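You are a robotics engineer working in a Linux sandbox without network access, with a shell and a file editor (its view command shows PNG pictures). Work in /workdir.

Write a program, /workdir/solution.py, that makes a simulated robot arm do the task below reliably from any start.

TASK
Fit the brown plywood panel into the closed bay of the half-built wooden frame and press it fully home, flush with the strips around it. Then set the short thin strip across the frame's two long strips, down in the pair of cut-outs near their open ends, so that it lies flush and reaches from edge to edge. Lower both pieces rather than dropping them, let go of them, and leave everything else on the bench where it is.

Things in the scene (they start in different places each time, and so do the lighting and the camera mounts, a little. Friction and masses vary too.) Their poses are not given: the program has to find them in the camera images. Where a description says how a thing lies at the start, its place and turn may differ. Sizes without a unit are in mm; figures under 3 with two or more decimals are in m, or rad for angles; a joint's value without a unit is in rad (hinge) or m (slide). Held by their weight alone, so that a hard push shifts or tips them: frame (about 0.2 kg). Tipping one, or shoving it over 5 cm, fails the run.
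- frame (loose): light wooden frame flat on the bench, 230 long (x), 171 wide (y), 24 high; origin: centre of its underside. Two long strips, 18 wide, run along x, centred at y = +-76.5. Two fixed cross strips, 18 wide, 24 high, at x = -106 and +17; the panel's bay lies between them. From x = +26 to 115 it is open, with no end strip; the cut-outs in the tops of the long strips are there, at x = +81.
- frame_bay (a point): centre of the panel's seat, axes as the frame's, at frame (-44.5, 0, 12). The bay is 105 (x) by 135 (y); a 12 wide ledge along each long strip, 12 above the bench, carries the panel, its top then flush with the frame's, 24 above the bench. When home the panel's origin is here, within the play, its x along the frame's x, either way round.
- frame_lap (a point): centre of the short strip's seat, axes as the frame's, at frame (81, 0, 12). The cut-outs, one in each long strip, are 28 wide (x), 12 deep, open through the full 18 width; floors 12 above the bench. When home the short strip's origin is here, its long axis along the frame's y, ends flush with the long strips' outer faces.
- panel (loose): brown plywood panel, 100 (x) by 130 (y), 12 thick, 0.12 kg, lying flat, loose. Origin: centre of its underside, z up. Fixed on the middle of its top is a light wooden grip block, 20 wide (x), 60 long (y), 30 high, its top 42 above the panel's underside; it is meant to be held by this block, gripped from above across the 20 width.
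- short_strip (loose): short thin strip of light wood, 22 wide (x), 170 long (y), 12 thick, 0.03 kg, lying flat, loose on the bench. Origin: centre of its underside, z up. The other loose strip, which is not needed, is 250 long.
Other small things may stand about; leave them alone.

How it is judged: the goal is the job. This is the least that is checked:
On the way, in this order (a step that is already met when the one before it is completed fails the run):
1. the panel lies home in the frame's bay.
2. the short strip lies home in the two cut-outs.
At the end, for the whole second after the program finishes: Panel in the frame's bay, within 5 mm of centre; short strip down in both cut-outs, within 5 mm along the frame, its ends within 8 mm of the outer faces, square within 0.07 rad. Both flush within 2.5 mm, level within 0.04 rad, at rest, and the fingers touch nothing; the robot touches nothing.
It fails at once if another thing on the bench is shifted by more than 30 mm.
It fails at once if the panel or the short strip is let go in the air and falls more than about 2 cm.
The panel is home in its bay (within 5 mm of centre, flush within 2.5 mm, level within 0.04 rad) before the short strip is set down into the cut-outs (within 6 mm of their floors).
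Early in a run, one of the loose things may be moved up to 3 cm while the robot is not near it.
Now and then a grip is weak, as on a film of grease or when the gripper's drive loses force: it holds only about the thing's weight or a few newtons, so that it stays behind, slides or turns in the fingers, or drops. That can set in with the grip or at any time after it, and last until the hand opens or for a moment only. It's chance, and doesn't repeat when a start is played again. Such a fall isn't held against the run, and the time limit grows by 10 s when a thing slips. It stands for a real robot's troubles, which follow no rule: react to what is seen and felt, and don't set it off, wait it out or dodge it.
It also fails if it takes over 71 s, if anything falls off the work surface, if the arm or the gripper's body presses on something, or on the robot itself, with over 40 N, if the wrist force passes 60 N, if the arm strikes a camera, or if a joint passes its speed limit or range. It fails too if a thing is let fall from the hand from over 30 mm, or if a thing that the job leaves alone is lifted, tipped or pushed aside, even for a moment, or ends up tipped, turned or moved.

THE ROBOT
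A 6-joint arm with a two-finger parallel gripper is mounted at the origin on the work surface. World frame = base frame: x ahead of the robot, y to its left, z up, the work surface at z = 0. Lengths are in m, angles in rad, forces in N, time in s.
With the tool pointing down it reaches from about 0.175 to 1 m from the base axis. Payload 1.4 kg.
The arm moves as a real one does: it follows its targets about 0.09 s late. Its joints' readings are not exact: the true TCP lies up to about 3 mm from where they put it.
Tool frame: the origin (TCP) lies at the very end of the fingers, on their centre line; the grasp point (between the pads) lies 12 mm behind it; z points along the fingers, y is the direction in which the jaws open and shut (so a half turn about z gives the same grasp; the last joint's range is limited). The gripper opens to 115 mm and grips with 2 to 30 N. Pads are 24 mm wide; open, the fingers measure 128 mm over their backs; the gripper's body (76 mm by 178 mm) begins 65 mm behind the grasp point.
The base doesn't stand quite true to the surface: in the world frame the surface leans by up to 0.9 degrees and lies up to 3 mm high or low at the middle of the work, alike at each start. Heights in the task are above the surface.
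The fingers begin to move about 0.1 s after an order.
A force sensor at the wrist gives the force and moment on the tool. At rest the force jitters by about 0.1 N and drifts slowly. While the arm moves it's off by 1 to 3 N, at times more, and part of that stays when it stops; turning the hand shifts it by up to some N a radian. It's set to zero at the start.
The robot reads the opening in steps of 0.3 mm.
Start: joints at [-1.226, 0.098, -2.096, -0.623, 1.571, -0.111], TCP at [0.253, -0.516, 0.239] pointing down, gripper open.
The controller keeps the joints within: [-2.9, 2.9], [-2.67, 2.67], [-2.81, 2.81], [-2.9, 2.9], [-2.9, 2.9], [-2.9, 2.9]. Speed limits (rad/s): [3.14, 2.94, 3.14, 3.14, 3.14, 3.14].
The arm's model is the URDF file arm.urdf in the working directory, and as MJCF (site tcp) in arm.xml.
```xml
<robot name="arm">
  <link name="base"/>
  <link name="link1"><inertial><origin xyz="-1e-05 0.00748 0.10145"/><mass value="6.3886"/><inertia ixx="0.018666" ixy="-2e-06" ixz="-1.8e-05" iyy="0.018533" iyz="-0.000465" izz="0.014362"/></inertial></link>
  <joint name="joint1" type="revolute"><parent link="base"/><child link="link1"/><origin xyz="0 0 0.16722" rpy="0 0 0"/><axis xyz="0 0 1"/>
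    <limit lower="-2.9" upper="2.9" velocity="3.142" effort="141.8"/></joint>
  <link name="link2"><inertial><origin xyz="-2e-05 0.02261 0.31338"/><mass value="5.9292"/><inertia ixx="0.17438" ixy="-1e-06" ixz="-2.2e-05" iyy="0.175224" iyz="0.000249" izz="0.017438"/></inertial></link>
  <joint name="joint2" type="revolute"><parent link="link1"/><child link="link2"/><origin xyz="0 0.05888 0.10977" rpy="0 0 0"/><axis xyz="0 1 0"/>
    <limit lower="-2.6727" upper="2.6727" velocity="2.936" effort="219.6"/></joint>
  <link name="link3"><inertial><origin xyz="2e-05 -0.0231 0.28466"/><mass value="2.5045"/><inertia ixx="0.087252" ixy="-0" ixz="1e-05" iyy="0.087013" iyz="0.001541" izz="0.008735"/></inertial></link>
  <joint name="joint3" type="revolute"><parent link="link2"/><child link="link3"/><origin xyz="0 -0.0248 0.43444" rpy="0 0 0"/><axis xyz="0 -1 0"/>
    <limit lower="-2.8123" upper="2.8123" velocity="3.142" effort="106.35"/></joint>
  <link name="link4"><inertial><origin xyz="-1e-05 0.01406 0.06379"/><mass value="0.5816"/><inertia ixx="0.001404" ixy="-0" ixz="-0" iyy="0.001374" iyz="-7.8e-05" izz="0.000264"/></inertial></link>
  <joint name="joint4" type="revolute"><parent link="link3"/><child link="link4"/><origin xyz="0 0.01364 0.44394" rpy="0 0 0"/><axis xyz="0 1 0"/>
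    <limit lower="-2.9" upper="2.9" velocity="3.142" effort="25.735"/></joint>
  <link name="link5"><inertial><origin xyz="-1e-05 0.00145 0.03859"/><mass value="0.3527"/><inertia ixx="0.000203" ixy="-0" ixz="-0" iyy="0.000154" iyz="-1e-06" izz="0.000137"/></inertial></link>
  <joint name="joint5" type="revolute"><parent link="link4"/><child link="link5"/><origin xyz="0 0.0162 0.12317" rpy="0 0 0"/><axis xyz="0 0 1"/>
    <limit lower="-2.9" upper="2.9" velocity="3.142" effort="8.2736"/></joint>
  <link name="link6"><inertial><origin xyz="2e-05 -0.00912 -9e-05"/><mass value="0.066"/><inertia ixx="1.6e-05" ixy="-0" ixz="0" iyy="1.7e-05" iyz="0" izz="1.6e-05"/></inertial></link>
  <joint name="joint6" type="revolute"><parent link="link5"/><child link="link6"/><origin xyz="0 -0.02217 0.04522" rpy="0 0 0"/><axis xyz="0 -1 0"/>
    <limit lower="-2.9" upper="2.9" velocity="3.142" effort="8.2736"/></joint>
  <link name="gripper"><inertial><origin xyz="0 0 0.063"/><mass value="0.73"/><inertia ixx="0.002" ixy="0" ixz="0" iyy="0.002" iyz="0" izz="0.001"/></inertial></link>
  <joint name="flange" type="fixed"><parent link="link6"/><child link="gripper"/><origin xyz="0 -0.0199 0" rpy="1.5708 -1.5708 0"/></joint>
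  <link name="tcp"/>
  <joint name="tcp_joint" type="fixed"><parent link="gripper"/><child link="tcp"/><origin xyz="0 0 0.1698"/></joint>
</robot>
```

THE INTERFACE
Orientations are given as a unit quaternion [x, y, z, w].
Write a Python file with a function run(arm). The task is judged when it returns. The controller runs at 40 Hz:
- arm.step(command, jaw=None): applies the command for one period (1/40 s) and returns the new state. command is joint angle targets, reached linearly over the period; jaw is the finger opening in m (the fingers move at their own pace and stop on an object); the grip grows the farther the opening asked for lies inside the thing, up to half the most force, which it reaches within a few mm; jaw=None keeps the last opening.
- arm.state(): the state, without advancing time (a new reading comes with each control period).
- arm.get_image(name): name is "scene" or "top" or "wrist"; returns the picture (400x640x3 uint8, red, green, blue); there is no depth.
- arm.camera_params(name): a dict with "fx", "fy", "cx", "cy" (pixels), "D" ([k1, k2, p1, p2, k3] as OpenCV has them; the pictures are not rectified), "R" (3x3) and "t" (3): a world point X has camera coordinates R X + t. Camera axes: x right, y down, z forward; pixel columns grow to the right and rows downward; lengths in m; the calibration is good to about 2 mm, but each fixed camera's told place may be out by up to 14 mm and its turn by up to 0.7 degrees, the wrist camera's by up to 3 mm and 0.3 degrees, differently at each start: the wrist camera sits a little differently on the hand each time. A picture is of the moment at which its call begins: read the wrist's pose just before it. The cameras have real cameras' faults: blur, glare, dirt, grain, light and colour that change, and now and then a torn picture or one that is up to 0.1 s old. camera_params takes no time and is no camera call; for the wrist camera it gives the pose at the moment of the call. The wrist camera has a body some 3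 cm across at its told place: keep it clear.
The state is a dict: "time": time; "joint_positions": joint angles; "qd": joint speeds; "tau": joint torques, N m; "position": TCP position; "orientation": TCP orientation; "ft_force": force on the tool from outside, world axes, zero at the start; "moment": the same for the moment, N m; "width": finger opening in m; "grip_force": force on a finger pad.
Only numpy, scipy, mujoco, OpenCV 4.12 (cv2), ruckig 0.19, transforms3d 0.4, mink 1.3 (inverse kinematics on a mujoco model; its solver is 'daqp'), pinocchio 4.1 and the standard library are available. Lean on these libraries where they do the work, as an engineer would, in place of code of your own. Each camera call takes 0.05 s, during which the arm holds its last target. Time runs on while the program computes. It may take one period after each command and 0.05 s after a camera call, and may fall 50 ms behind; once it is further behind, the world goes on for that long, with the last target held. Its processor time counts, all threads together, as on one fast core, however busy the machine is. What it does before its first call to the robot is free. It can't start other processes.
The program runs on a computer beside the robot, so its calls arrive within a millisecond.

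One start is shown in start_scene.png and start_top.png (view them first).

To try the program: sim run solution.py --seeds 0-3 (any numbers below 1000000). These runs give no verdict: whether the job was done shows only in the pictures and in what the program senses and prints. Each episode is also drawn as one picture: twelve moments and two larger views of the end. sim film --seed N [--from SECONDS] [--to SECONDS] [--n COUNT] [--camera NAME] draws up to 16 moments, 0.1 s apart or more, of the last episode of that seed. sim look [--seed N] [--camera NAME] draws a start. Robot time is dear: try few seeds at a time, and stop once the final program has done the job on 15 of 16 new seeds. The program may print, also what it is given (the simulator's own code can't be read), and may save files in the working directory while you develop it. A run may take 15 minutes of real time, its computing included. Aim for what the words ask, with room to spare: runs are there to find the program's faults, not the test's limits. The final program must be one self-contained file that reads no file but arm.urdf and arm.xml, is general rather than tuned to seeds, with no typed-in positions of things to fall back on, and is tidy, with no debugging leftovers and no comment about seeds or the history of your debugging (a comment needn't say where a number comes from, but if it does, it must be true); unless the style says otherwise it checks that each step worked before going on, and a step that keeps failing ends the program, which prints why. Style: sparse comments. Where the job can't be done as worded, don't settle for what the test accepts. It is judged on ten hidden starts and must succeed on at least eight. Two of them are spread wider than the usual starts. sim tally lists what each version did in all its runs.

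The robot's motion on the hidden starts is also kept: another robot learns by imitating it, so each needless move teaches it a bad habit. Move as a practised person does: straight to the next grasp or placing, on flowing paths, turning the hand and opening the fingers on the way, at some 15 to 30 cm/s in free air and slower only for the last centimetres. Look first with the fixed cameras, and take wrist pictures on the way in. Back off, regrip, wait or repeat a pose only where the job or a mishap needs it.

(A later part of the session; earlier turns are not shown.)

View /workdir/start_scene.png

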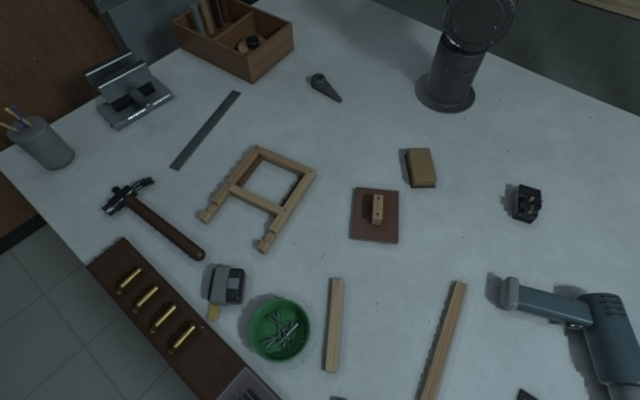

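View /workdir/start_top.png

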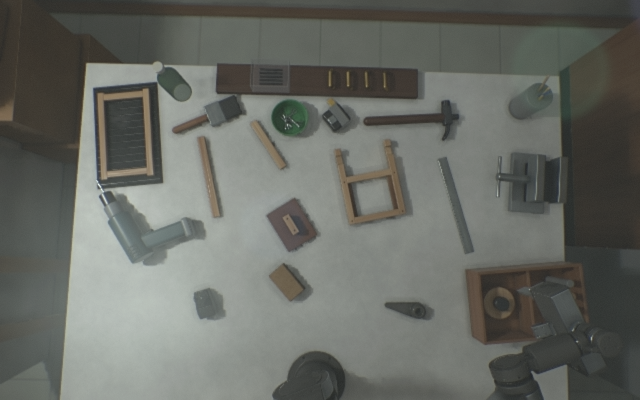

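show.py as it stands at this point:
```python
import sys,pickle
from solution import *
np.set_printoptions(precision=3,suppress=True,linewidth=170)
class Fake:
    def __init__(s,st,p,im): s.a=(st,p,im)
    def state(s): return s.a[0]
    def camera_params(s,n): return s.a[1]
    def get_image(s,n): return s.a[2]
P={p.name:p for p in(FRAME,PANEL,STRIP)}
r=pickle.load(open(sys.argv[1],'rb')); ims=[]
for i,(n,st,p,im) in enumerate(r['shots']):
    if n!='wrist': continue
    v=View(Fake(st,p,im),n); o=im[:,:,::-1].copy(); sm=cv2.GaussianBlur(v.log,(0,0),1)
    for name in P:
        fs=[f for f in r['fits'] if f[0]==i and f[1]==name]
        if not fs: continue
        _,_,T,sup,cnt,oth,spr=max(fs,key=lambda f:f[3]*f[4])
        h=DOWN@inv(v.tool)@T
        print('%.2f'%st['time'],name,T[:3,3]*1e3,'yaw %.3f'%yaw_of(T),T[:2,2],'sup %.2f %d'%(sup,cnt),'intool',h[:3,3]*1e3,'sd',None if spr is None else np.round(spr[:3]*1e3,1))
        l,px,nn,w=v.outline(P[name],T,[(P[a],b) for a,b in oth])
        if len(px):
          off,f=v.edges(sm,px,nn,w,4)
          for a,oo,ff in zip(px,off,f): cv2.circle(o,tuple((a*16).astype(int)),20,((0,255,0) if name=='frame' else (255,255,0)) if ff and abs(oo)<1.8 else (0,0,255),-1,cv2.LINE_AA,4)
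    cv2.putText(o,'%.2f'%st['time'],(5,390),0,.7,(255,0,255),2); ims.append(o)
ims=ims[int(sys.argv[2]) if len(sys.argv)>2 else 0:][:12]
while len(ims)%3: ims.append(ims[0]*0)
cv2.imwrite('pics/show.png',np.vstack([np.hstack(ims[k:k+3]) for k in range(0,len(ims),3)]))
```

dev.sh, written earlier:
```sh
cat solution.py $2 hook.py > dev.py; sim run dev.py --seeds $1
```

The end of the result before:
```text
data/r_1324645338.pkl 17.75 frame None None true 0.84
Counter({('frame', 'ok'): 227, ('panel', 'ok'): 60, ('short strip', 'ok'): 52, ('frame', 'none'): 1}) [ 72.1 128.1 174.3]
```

```bash
cd /workdir; cat > inj.py <<'E'

_tick=Hand.tick; _place=Job.place; _st=dict(job=None,done=set(),n=0)
def _pl(s,piece):
    _st['job']=(s,piece); return _place(s,piece)
def _tk(h):
    if _st['job'] and h.held_width:
        s,pc=_st['job']; d=np.linalg.norm((h.tool-s.where[FRAME]@pc.seat)[:2,3])
        if pc.part.name not in _st['done'] and d<DIST[pc.part is STRIP]:
            _st['done'].add(pc.part.name); _st['n']=7; print('  INJECT t=%.1f'%h.state['time'],pc.part.name)
    if _st['n']>0:
        _st['n']-=1; j=h.jaw; h.jaw=.027
        try: _tick(h)
        finally: h.jaw=j
    else: _tick(h)
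_run0=run
def run(arm):
    _st.update(job=None,done=set(),n=0); Hand.tick=_tk; Job.place=_pl; _run0(arm)
E
(echo; echo "DIST=(0.09,0.09)"; cat inj.py) > inj1.py; bash dev.sh 10,11 inj1.py
(echo; echo "DIST=(0.02,0.025)"; cat inj.py) > inj1.py; bash dev.sh 12,13 inj1.py
(echo; echo "DIST=(0.2,0.2)"; cat inj.py) > inj1.py; bash dev.sh 14 inj1.py
```

```text
seed 10: stopped at 41.21 s: the force at the wrist passed 60 N (41.21 s, 1.68 s of it while the program computed)
  peaks (forces smoothed over 0.04 s; joint_speed as a share of its limit): {'wrist_N': 65.26, 'joint_speed': 0.47}
  printed:
      INJECT t=8.2 panel
    panel: it slipped out of the fingers
    the panel is not home; trying again
      t=15.5 feel True z-goal 0.1 grip 15.0
      t=15.9 feel True z-goal -5.9 grip 18.0
      t=17.4 panel err [-2.4  0.4  0.2] yaw -0.002 True ['0.82', '0.94']
      INJECT t=22.8 short strip
    short strip: it slipped out of the fingers
    the short strip is not home; trying again
    short strip: the wrist camera gives no steady view
    the short strip is not home; trying again
      t=41.2 feel True z-goal 13.8 grip 42.9
    data/r_1516957763.pkl
seed 11: ran (34.7 s, 2.48 s of it while the program computed)
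  peaks (forces smoothed over 0.04 s; joint_speed as a share of its limit): {'wrist_N': 13.84, 'joint_speed': 0.43}
  printed:
      INJECT t=7.6 panel
    panel: it slipped out of the fingers
    the panel is not home; trying again
      t=16.9 feel True z-goal -0.0 grip 15.0
      t=17.0 feel True z-goal -0.0 grip 15.1
      t=17.3 panel err [ 1.7  0.2 -0.2] yaw -0.012 True ['0.73', '0.78']
      INJECT t=23.2 short strip
    short strip: it slipped out of the fingers
      t=24.6 short strip err [-5.6  0.   0. ] yaw -0.069 False ['0.92', '0.89']
      t=24.6 short strip err [-5.5  0.   0. ] yaw -0.070 False ['0.82', '0.88']
    the short strip is not home; trying again
      t=31.4 feel True z-goal 7.3 grip 15.0
      t=31.5 short strip err [0.2 0.4 7.3] yaw 0.002 True ['0.96', '0.88']
      t=32.0 feel True z-goal 1.2 grip 15.0
      t=33.4 short strip err [ 1.4  0.2 -0.1] yaw -0.016 True ['0.95', '0.97']
    the panel and the short strip are home
    data/r_1498757208.pkl
seed 10 drawn, picture: /workdir/pics/film_32_10.png
seed 11 drawn, picture: /workdir/pics/film_32_11.png
2 run
seed 12: ran (24.29 s, 0.67 s of it while the program computed)
  peaks (forces smoothed over 0.04 s; joint_speed as a share of its limit): {'wrist_N': 17.56, 'joint_speed': 0.39}
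  printed:
      INJECT t=7.3 panel
    panel: it slipped out of the fingers
    the panel is not home; trying again
      t=15.4 feel True z-goal 0.3 grip 15.0
      t=15.5 feel True z-goal -0.0 grip 15.1
      t=15.8 panel err [ 1.  -0.2  0.3] yaw -0.003 True ['0.91', '0.91']
      INJECT t=21.4 short strip
    short strip: it slipped out of the fingers
      t=23.0 short strip err [-0.7 -2.  -0.1] yaw -0.005 True ['0.94', '0.96']
    the panel and the short strip are home
    data/r_1562804511.pkl
seed 13: ran (24.42 s, 0.68 s of it while the program computed)
  peaks (forces smoothed over 0.04 s; joint_speed as a share of its limit): {'wrist_N': 12.48, 'joint_speed': 0.41}
  printed:
      INJECT t=7.1 panel
    panel: it slipped out of the fingers
    the panel is not home; trying again
      t=14.2 feel True z-goal 1.1 grip 15.0
      t=14.2 feel True z-goal 0.7 grip 15.1
      t=14.5 panel err [ 1.2 -0.1 -0.5] yaw -0.005 True ['0.87', '0.87']
      INJECT t=21.4 short strip
    short strip: it slipped out of the fingers
      t=23.1 short strip err [-0.9  0.5  0. ] yaw 0.005 True ['0.95', '0.96']
    the panel and the short strip are home
    data/r_1560683720.pkl
seed 12 drawn, picture: /workdir/pics/film_34_12.png
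seed 13 drawn, picture: /workdir/pics/film_34_13.png
2 run
seed 14: ran (30.79 s, 1.02 s of it while the program computed)
  peaks (forces smoothed over 0.04 s; joint_speed as a share of its limit): {'wrist_N': 34.25, 'joint_speed': 0.21}
  printed:
      INJECT t=7.4 panel
    panel: it slipped out of the fingers
    the panel is not home; trying again
      t=14.7 feel True z-goal 0.7 grip 15.0
      t=14.7 feel True z-goal 0.2 grip 15.1
      t=15.0 panel err [ 0.7  0.1 -0.3] yaw -0.003 True ['0.80', '0.80']
      INJECT t=20.0 short strip
    short strip: it slipped out of the fingers
    the short strip is not home; trying again
      t=24.7 feel True z-goal -4.8 grip 10.1
      t=28.1 feel True z-goal -2.2 grip 15.0
      t=28.1 feel True z-goal -2.2 grip 15.0
      t=29.5 short strip err [ 0.7 -0.3 -0.1] yaw 0.004 True ['0.96', '0.96']
    the panel and the short strip are home
    data/r_1616478778.pkl
seed 14 drawn, picture: /workdir/pics/film_35_14.png
1 run
```

```bash
cd /workdir; python show.py data/r_1516957763.pkl 14 | tail -32; python trace.py_ data/r_1516957763.pkl 40.3 42 1;python trace.py_ data/r_1516957763.pkl 14.5 16.4 3; python trace.py_ data/r_1616478778.pkl 24.2 25.4 1
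```

View /workdir/pics/show.png

View /workdir/pics/film_32_10.png

```text
9.70 frame [ 509.681 -195.289   -3.259] yaw -0.190 [0.004 0.002] sup 0.91 221 intool [  -0.442   44.345 -125.198] sd [0.1 0.2 0.5]
9.70 panel [ 466.053 -186.547    5.074] yaw -0.194 [ 0.031 -0.011] sup 0.41 63 intool [   0.041   -0.114 -116.687] sd [0.3 0.7 1.5]
9.75 frame [ 509.689 -195.298   -3.246] yaw -0.190 [0.004 0.002] sup 0.91 220 intool [  -0.324   44.719 -124.751] sd [0.1 0.2 0.5]
9.75 panel [ 465.931 -186.297    4.545] yaw -0.191 [ 0.037 -0.016] sup 0.42 62 intool [  -0.071    0.068 -116.834] sd [0.4 0.8 1.8]
10.97 panel [ 469.685 -164.705   10.161] yaw 2.960 [-0.006 -0.194] sup 0.86 145 intool [ -51.052   -0.85  -134.4  ] sd [0.3 0.4 1.5]
12.14 panel [ 470.218 -164.433   11.289] yaw 2.956 [-0.016 -0.209] sup 0.83 136 intool [  7.495   2.917 -58.121] sd [0.2 0.2 0.7]
14.12 frame [ 509.433 -195.451   -2.413] yaw -0.190 [0.002 0.002] sup 0.95 160 intool [ 10.133  42.611 -99.923] sd [0.2 0.2 0.5]
14.12 panel [ 470.263 -182.349   78.151] yaw 2.954 [-0.014 -0.059] sup 0.90 111 intool [ -0.041   1.713 -19.796] sd [0.1 0.2 0.4]
14.72 frame [ 509.714 -194.639   -3.278] yaw -0.191 [ 0.    -0.004] sup 0.98 129 intool [ -0.549  48.013 -60.279] sd [0.1 0.2 0.3]
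14.72 panel [ 464.214 -186.397   37.753] yaw 2.950 [ 0.004 -0.007] sup 0.94 116 intool [ -0.009   1.563 -19.488] sd [0.1 0.1 0.3]
17.32 frame [ 498.554 -193.012   -3.159] yaw -0.189 [0.006 0.001] sup 0.89 259 intool [   0.59    34.819 -123.723] sd [0.1 0.1 0.5]
17.32 panel [ 452.403 -183.81     9.514] yaw -0.189 [ 0.016 -0.003] sup 0.94 173 intool [   0.34   -12.224 -110.995] sd [0.2 0.2 0.5]
19.12 short strip [469.913  70.848  -0.725] yaw 1.876 [-0.  0.] sup 0.97 97 intool [  -3.315    4.091 -120.761] sd [0.2 0.4 1.4]
19.77 short strip [469.74   70.324  -0.792] yaw 1.867 [0. 0.] sup 1.00 100 intool [  0.984  -1.014 -76.016] sd [0.1 0.3 1.1]
23.19 frame [ 494.183 -198.915   -1.653] yaw -0.190 [-0.     0.005] sup 0.83 114 intool [-19.53   78.226 -82.587] sd [0.4 0.2 1. ]
23.19 short strip [ 578.642 -197.928   64.487] yaw 2.917 [-0.043 -0.165] sup 0.29 12 intool [  1.046  -3.899 -16.702] sd [0.7 5.  7.3]
24.24 frame [ 493.548 -197.937   -2.8  ] yaw -0.189 [ 0.009 -0.002] sup 0.96 187 intool [   0.954   89.009 -123.899] sd [0.3 0.2 0.7]
24.24 short strip [ 578.557 -213.645    9.146] yaw -0.145 [0.034 0.003] sup 0.49 38 intool [  -0.395    2.541 -112.175] sd [0.7 0.9 6.8]
24.29 frame [ 493.564 -197.959   -2.848] yaw -0.188 [ 0.009 -0.002] sup 0.97 183 intool [   0.882   88.73  -123.756] sd [0.3 0.2 0.7]
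24.29 short strip [ 578.404 -212.957    0.915] yaw -0.147 [ 0.006 -0.034] sup 0.55 41 intool [   0.218    2.571 -120.141] sd [0.5 0.8 6.2]
25.52 short strip [ 582.423 -216.617  -33.609] yaw -0.156 [-0.149 -0.037] sup 0.99 76 intool [ -32.591   -4.43  -178.427] sd [ 1.5  2.3 11.5]
26.76 short strip [ 574.207 -234.217  -73.833] yaw -0.144 [ 0.029 -0.046] sup 0.87 87 intool [ -18.198    3.479 -115.748] sd [1.3 1.5 6.4]
27.48 short strip [ 573.424 -261.727  -60.29 ] yaw -0.135 [ 0.083 -0.228] sup 0.68 54 intool [ -26.28    -1.255 -132.842] sd [1.5 4.3 8.9]
27.53 short strip [ 573.614 -261.12   -59.643] yaw -0.134 [ 0.085 -0.225] sup 0.65 51 intool [ -25.643   -1.306 -133.073] sd [1.6 4.1 8.9]
28.76 short strip [ 578.593 -228.975  -29.454] yaw 2.999 [ 0.132 -0.023] sup 0.89 74 intool [   5.832   -3.75  -174.301] sd [ 2.2  6.1 11.6]
30.12 short strip [ 579.775 -211.858  -77.587] yaw 2.995 [ 0.01 -0.05] sup 0.86 75 intool [ -15.51    -0.825 -118.99 ] sd [0.8 1.2 9.5]
31.74 frame [ 493.634 -197.995   -2.744] yaw -0.188 [ 0.009 -0.002] sup 0.95 194 intool [   1.321   87.904 -123.653] sd [0.2 0.2 0.6]
31.74 short strip [ 578.43  -213.563    8.484] yaw -0.150 [ 0.009 -0.002] sup 0.48 35 intool [  -1.711    1.72  -112.608] sd [0.6 1.5 0.5]
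31.79 frame [ 493.43  -197.948   -2.958] yaw -0.187 [ 0.01  -0.002] sup 0.93 185 intool [   1.261   87.877 -123.649] sd [0.3 0.2 0.7]
31.79 short strip [ 578.887 -210.59     2.315] yaw -0.147 [-0.012  0.004] sup 0.73 55 intool [   1.226    1.484 -118.49 ] sd [0.6 1.6 5.2]
39.20 short strip [481.978 426.233 -12.705] yaw 1.513 [-0.146 -0.001] sup 0.89 89 intool [ -56.223   -7.339 -157.955] sd [1.  3.7 7.7]
40.35 short strip [482.522 426.851 -15.996] yaw 1.501 [-0.072  0.113] sup 0.83 83 intool [  2.185   1.781 -78.756] sd [0.8 0.5 3.9]
40.30 [480.4 425.3  65.2] v 68 [ 0.3 -0.5 -0.3] [ 9.5  4.2 11.7] w 42.0 g 0.0
40.33 [480.4 425.3  63.9] v 54 [ 0.6 -0.3 -0.3] [14.4 -3.8  8.2] w 42.0 g 0.0
40.35 [480.5 425.4  62.8] v 44 [ 0.1 -0.3 -0.3] [11.2 -1.1 16.5] w 42.0 g 0.0
40.42 [481.1 425.8  61. ] v 25 [-0.1 -0.7  0.1] [18.8 -3.1 13.6] w 42.0 g 0.0
40.45 [481.2 425.9  60.9] v 10 [-0.  -0.6  0. ] [ 18.  -11.6  21.6] w 42.0 g 0.0
40.48 [481.5 426.1  61. ] v 11 [-0.  -0.6  0. ] [ 8.4 -3.2 18.9] w 42.0 g 0.0
40.50 [481.8 426.3  61. ] v 14 [-0.1 -0.6  0.1] [21.7 -2.4 10.6] w 42.0 g 0.0
40.52 [482.1 426.5  61. ] v 15 [ 0.2 -0.9  0.4] [17.7 -4.  18.9] w 42.0 g 0.0
40.55 [482.3 426.7  60.8] v 16 [ 0.2 -0.5  0.3] [21.  -8.1 14.9] w 42.0 g 0.0
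40.58 [482.6 426.9  60.3] v 22 [-0.1 -0.3  0.6] [17.   2.8 15.7] w 42.0 g 0.0
40.60 [482.7 427.   59.6] v 30 [ 0.1 -0.2  0.6] [ 16.1 -10.6  11.6] w 42.0 g 0.0
40.62 [482.9 427.1  58.6] v 40 [ 0.1 -0.4  0.9] [17.  -0.2 15.8] w 42.0 g 0.0
40.65 [483.  427.2  57.4] v 49 [ 0.2 -0.4  0.6] [11.1 -5.2 15. ] w 42.0 g 0.0
40.67 [483.1 427.2  56. ] v 57 [ 0.1 -0.5  1.1] [13.5 -8.3 21.2] w 42.0 g 0.0
40.70 [483.1 427.3  54.3] v 66 [ 0.1 -0.3  0.8] [ 9.6  1.7 14.8] w 42.0 g 0.0
40.73 [483.2 427.3  52.5] v 74 [ 0.5 -0.3  0.8] [13.3 -0.  13.6] w 42.0 g 0.0
40.75 [483.2 427.3  50.4] v 83 [ 0.2 -0.4  0.9] [16.8 -7.2 17.6] w 42.0 g 0.0
40.77 [483.2 427.3  48.1] v 92 [-0.4 -0.6  1. ] [ 15.3 -16.5  13.8] w 42.0 g 0.0
40.80 [483.1 427.2  45.6] v 101 [-0.2 -0.3  0.9] [  8.2 -11.2  15.7] w 42.0 g 0.0
40.83 [483.  427.2  42.9] v 109 [-0.1 -0.1  0.9] [12.8 -9.1 19.5] w 42.0 g 0.0
40.85 [482.9 427.1  40. ] v 116 [ 0.2 -0.7  0.5] [11.1 -7.1 16.4] w 42.0 g 0.0
40.88 [482.7 427.   37. ] v 121 [-0.3 -0.6  0.1] [11.1 -1.3 12.8] w 42.0 g 0.0
40.90 [482.6 426.9  33.9] v 124 [ 0.2 -1.   0.1] [25.3  8.  20.5] w 42.0 g 0.0
40.92 [482.4 426.8  30.8] v 124 [ 0.2 -0.6 -0.1] [ 16.3 -14.4   7. ] w 42.0 g 0.0
40.95 [482.3 426.7  27.7] v 123 [-0.3 -0.2 -0. ] [14.7 -3.2 26.2] w 42.0 g 0.0
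40.98 [482.2 426.6  24.7] v 121 [-0.6 -0.8 -0.5] [ 8.8  6.  15.7] w 42.0 g 0.0
41.00 [482.1 426.5  21.7] v 118 [-0.6 -0.6 -0.4] [10.6 -1.5 11. ] w 42.0 g 0.0
41.02 [482.1 426.5  18.8] v 115 [-0.7 -0.1 -0. ] [14.3 -1.4 13.7] w 42.0 g 0.0
41.05 [482.1 426.5  16. ] v 112 [-0.4 -0.3  0.2] [ 8.6 -0.7 20.9] w 42.0 g 0.0
41.08 [482.1 426.5  13.3] v 109 [-0.3 -0.7  0.4] [20.6 -1.7 26. ] w 42.0 g 0.0
41.10 [482.1 426.5  10.6] v 107 [-0.2 -0.9  0.3] [16.9 -5.9 15.6] w 42.0 g 0.0
41.12 [482.2 426.5   8. ] v 104 [-0.2 -0.6 -0.2] [ 17.7 -12.9  13.5] w 42.0 g 0.0
41.15 [482.2 426.6   5.5] v 101 [ 0.1 -0.8  0. ] [16.9 -2.3 17.6] w 42.0 g 0.0
41.17 [482.2 426.6   3.1] v 98 [-0.2 -0.7 -0.1] [14.  -6.1  6.4] w 42.0 g 0.0
41.20 [482.4 426.7   1.8] v 50 [-56.3 -44.2  87.9] [-7991.1 10972.5    87.1] w 42.0 g 42.9
14.52 [ 463.9 -186.7   75.4] v 115 [-0.2  0.1 -1.2] [ 1.6 30.7 -5. ] w 20.0 g 15.0
14.59 [ 463.3 -186.5   67.3] v 104 [ 0.5  0.2 -1.6] [ 3.8 11.2 -5.1] w 20.0 g 15.0
14.67 [ 463.  -186.3   60.5] v 82 [ 0.2  0.5 -1.7] [-14.4  10.2 -11.6] w 20.0 g 15.0
14.79 [ 462.7 -186.1   54.4] v 38 [-0.3  0.4 -2.1] [-10.1  11.6  -4.9] w 20.0 g 15.0
14.87 [ 463.2 -186.4   53.9] v 13 [ 0.   0.3 -1.2] [ 9.7 22.6 -7.6] w 20.0 g 15.0
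14.94 [ 464.3 -186.8   53.5] v 21 [-0.   0.2 -1. ] [-5.9  2.1 -5.9] w 20.0 g 15.0
15.02 [ 465.  -186.6   51. ] v 42 [ 0.1  0.2 -1.2] [  4.5   3.2 -12.4] w 20.0 g 15.0
15.09 [ 464.8 -186.2   47.2] v 52 [ 0.8  0.2 -1.1] [ 6.2 21.9 -5.7] w 20.0 g 15.0
15.17 [ 464.4 -185.9   43.7] v 44 [ 0.3  0.1 -1.3] [ -0.2  24.7 -11.9] w 20.0 g 15.0
15.24 [ 464.3 -185.8   40.9] v 36 [-0.2  0.4 -1.3] [ 3.3 22.7 -6.9] w 20.0 g 15.0
15.32 [ 464.5 -186.    38.3] v 37 [-0.2  0.2 -1.3] [-9.3 17.4  2.7] w 20.0 g 15.0
15.39 [ 464.7 -186.1   35. ] v 47 [ 0.2  0.3 -1. ] [-3.7  4.3 -3.3] w 20.0 g 15.0
15.47 [ 464.4 -185.9   31.3] v 48 [-0.1  0.5 -1.2] [  7.    7.1 -11.6] w 20.0 g 15.0
15.54 [ 464.2 -185.8   28.8] v 23 [-0.2  0.2  2. ] [ 72.4 274.2  -4.9] w 20.0 g 15.0
15.62 [ 464.4 -186.    27.8] v 11 [-0.8  0.2  2.1] [ 67.7 321.3  -0.6] w 20.0 g 15.0
15.69 [ 464.7 -186.1   27.1] v 10 [-1.   0.2  2.2] [ 69.6 313.9  -7.5] w 20.0 g 15.0
15.77 [ 464.9 -186.2   26.1] v 15 [-0.6  0.   2.4] [ 58.9 326.8 -10.7] w 20.0 g 15.0
15.84 [ 464.8 -186.2   24.8] v 19 [-0.1  0.2  1.9] [ 44.9 251.1 -10.2] w 20.0 g 15.0
15.92 [ 464.8 -186.2   23.3] v 20 [-0.1 -0.   2.1] [ 40.2 188.6  -3.1] w 20.0 g 15.0
15.99 [ 465.5 -186.5   22.5] v 18 [-3.8  1.9 17.6] [ 470.2 1163.5   -0.3] w 20.2 g 23.4
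16.07 [ 466.1 -186.8   22.6] v 2 [-0.7  0.3 10.4] [163.2 558.5  18.4] w 20.2 g 21.4
16.24 [ 465.7 -186.5   22.8] v 2 [1.3 0.  3.3] [  -0.8 -126.6   -2.9] w 37.2 g 1.4
16.32 [ 465.7 -186.5   22.9] v 1 [ 1.3 -0.2  3.7] [ -37.4 -159.   -11.3] w 46.8 g 1.9
16.39 [ 465.2 -186.2   22.9] v 13 [ 1.2 -0.2  1.4] [ -74.7 -141.9   -0.3] w 49.2 g 0.7
24.22 [597.8 -22.4   9. ] v 74 [-0.2  0.5 -0.2] [-5.5 -7.9 -3.9] w 42.0 g 0.0
24.24 [597.8 -22.4   7.3] v 65 [ 0.1 -0.  -0.2] [ -0.5 -10.3   2.5] w 42.0 g 0.0
24.27 [597.8 -22.4   5.9] v 55 [ 0.1  0.2 -0.2] [-11.5   1.3   2.5] w 42.0 g 0.0
24.29 [597.7 -22.4   4.8] v 44 [-0.1  0.2 -0.2] [-0.1  3.3 -3.1] w 42.0 g 0.0
24.32 [597.7 -22.4   4. ] v 33 [-0.2 -0.1 -0.4] [ 1.4 -5.9  4.7] w 42.0 g 0.0
24.34 [597.8 -22.4   3.4] v 23 [-0.4 -0.  -0.2] [-3.9 -5.9  2.2] w 42.0 g 0.0
24.37 [597.9 -22.5   3.1] v 15 [-0.3 -0.  -0.1] [-1.4 -8.2 -0.3] w 42.0 g 0.0
24.39 [598.1 -22.5   2.9] v 10 [-0.2  0.1  0.1] [-0.2 -2.5  1.3] w 42.0 g 0.0
24.42 [598.2 -22.5   2.8] v 8 [-0.   0.1  0.4] [-1.1 -8.5 -0.2] w 42.0 g 0.0
24.44 [598.4 -22.5   2.7] v 8 [-0.1 -0.   0.2] [-4.1  2.8 -2.6] w 42.0 g 0.0
24.47 [598.6 -22.6   2.6] v 9 [0.  0.1 0.2] [ 0.4 -3.5  4.1] w 42.0 g 0.0
24.49 [598.8 -22.6   2.5] v 8 [-0.1  0.2  0.1] [-3.7 -0.4  0.2] w 42.0 g 0.0
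24.52 [599.  -22.6   2.3] v 9 [-0.1  0.2  0.1] [-3.6 -2.7 -1.4] w 42.0 g 0.0
24.54 [599.1 -22.6   2.1] v 12 [-0.   0.3  0.2] [-7.6 -3.4  1.7] w 42.0 g 0.0
24.57 [599.1 -22.6   1.7] v 15 [-0.1  0.3  0.2] [ 4.  -5.6 -2.4] w 42.0 g 0.0
24.59 [599.1 -22.6   1.3] v 18 [-0.  -0.   0.1] [13.7  2.4  4.4] w 42.0 g 0.0
24.62 [599.1 -22.6   0.8] v 20 [-0.2 -0.   0.2] [ 3.4 -4.5  0.6] w 42.0 g 0.0
24.64 [599.  -22.6   0.2] v 22 [-0.  -0.2  0.1] [-2.1 -1.4  0.2] w 42.0 g 0.0
24.67 [598.9 -22.6  -0.4] v 23 [ 0.1 -0.3  0.1] [-3.9  3.7  1.2] w 42.0 g 0.0
24.69 [598.9 -22.6  -1. ] v 24 [-0.1 -0.  -0. ] [ 1.  -6.3  4.7] w 42.0 g 0.0
24.72 [598.8 -22.6  -1.6] v 24 [-0.1  0.  -0.1] [-1.2 -0.7  2.7] w 42.0 g 0.0
24.74 [598.9 -22.6  -1.9] v 13 [-12.    2.8  20.6] [ 285.  2804.8 -243. ] w 42.0 g 10.1
24.77 [599.  -22.6  -2. ] v 6 [-24.    6.1  39.9] [ 588.2 5397.  -472. ] w 42.0 g 19.9
24.79 [599.  -22.6  -1.9] v 2 [-21.9   5.8  35.2] [ 608.2 4890.5 -443.8] w 42.0 g 17.5
24.82 [598.9 -22.6  -1.7] v 9 [-5.3  1.8  8.8] [ 292.5 1210.5 -105. ] w 42.0 g 4.4
24.84 [598.7 -22.6  -1.4] v 16 [-0.1  0.1 -0.5] [ 7.9 14.2  6.5] w 42.0 g 0.0
24.87 [598.7 -22.6  -0.9] v 20 [0.2 0.2 0.1] [19.4 -3.1  1.3] w 42.0 g 0.0
24.89 [598.8 -22.6  -0.4] v 19 [-0.1 -0.1  0.3] [-8.9  3.   2.8] w 42.0 g 0.0
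24.92 [598.9 -22.6  -0.1] v 16 [-0.1  0.2  0.3] [ 4.6 -5.4  6.5] w 42.0 g 0.0
24.94 [599.  -22.6   0.2] v 11 [0.3 0.2 0.3] [ 3.6 -7.2  0.4] w 42.0 g 0.0
24.97 [599.  -22.6   0.2] v 2 [ 0.1 -0.   0.2] [-11.5 -11.5   8.3] w 41.0 g 0.0
24.99 [599.  -22.6   0.2] v 3 [0.2 0.2 0.1] [ 6.4 -2.7  7.4] w 38.6 g 0.0
25.02 [598.9 -22.6   0.1] v 4 [-0.   0.3 -0.3] [-1.7  1.1 -0.5] w 35.6 g 0.0
25.04 [598.9 -22.6   0.1] v 2 [0.1 0.1 0. ] [  5.  -13.4   5.9] w 32.2 g 0.0
25.07 [598.9 -22.6   0.1] v 2 [ 0.1  0.1 -0.1] [-8.1 -3.8  5.2] w 28.5 g 0.0
25.09 [598.8 -22.6   0. ] v 1 [-0.1  0.1 -0.1] [  4.6 -10.6  -3.5] w 24.7 g 0.1
25.12 [598.8 -22.6   0.1] v 0 [-0.  -0.   0.7] [-36.4   8.6   3.3] w 21.8 g 15.1
25.14 [598.8 -22.6   0. ] v 0 [-0.1 -0.1  0.7] [-34.5  30.   -2.8] w 21.8 g 15.0
25.17 [598.8 -22.6   0.1] v 0 [-0.   0.   0.6] [-23.9  20.9   6.6] w 21.8 g 15.0
25.19 [598.8 -22.6   0.1] v 0 [-0.   0.2  0.4] [-15.9   6.5   2.2] w 21.8 g 15.0
25.22 [598.8 -22.6   0. ] v 0 [0.1 0.  0.7] [-25.  -12.9   0.4] w 21.8 g 15.0
25.24 [598.8 -22.6   0. ] v 0 [ 0.2 -0.   0.7] [-31.1 -34.1   7.1] w 21.8 g 15.0
25.27 [598.8 -22.6   0.1] v 1 [0.4 0.2 0.2] [-18.1 -39.9   3.7] w 21.8 g 15.0
25.29 [598.7 -22.6   0.1] v 4 [ 0.2  0.  -0.4] [-11.2 -23.9  -1.2] w 21.8 g 15.0
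25.32 [598.5 -22.6   0.1] v 7 [ 0.2  0.  -0.4] [-12.2 -12.6   2.7] w 21.8 g 15.0
25.34 [598.3 -22.5   0.3] v 10 [ 0.2 -0.  -0.6] [ 0.8 -0.9 -2.2] w 21.8 g 15.0
25.37 [598.1 -22.5   0.6] v 16 [-0.1 -0.3 -1.1] [2.8 7.7 2.4] w 21.8 g 15.0
25.39 [597.9 -22.5   1.1] v 24 [-0.1 -0.2 -1.4] [-2.2 -4.2  0.8] w 21.8 g 15.0
```

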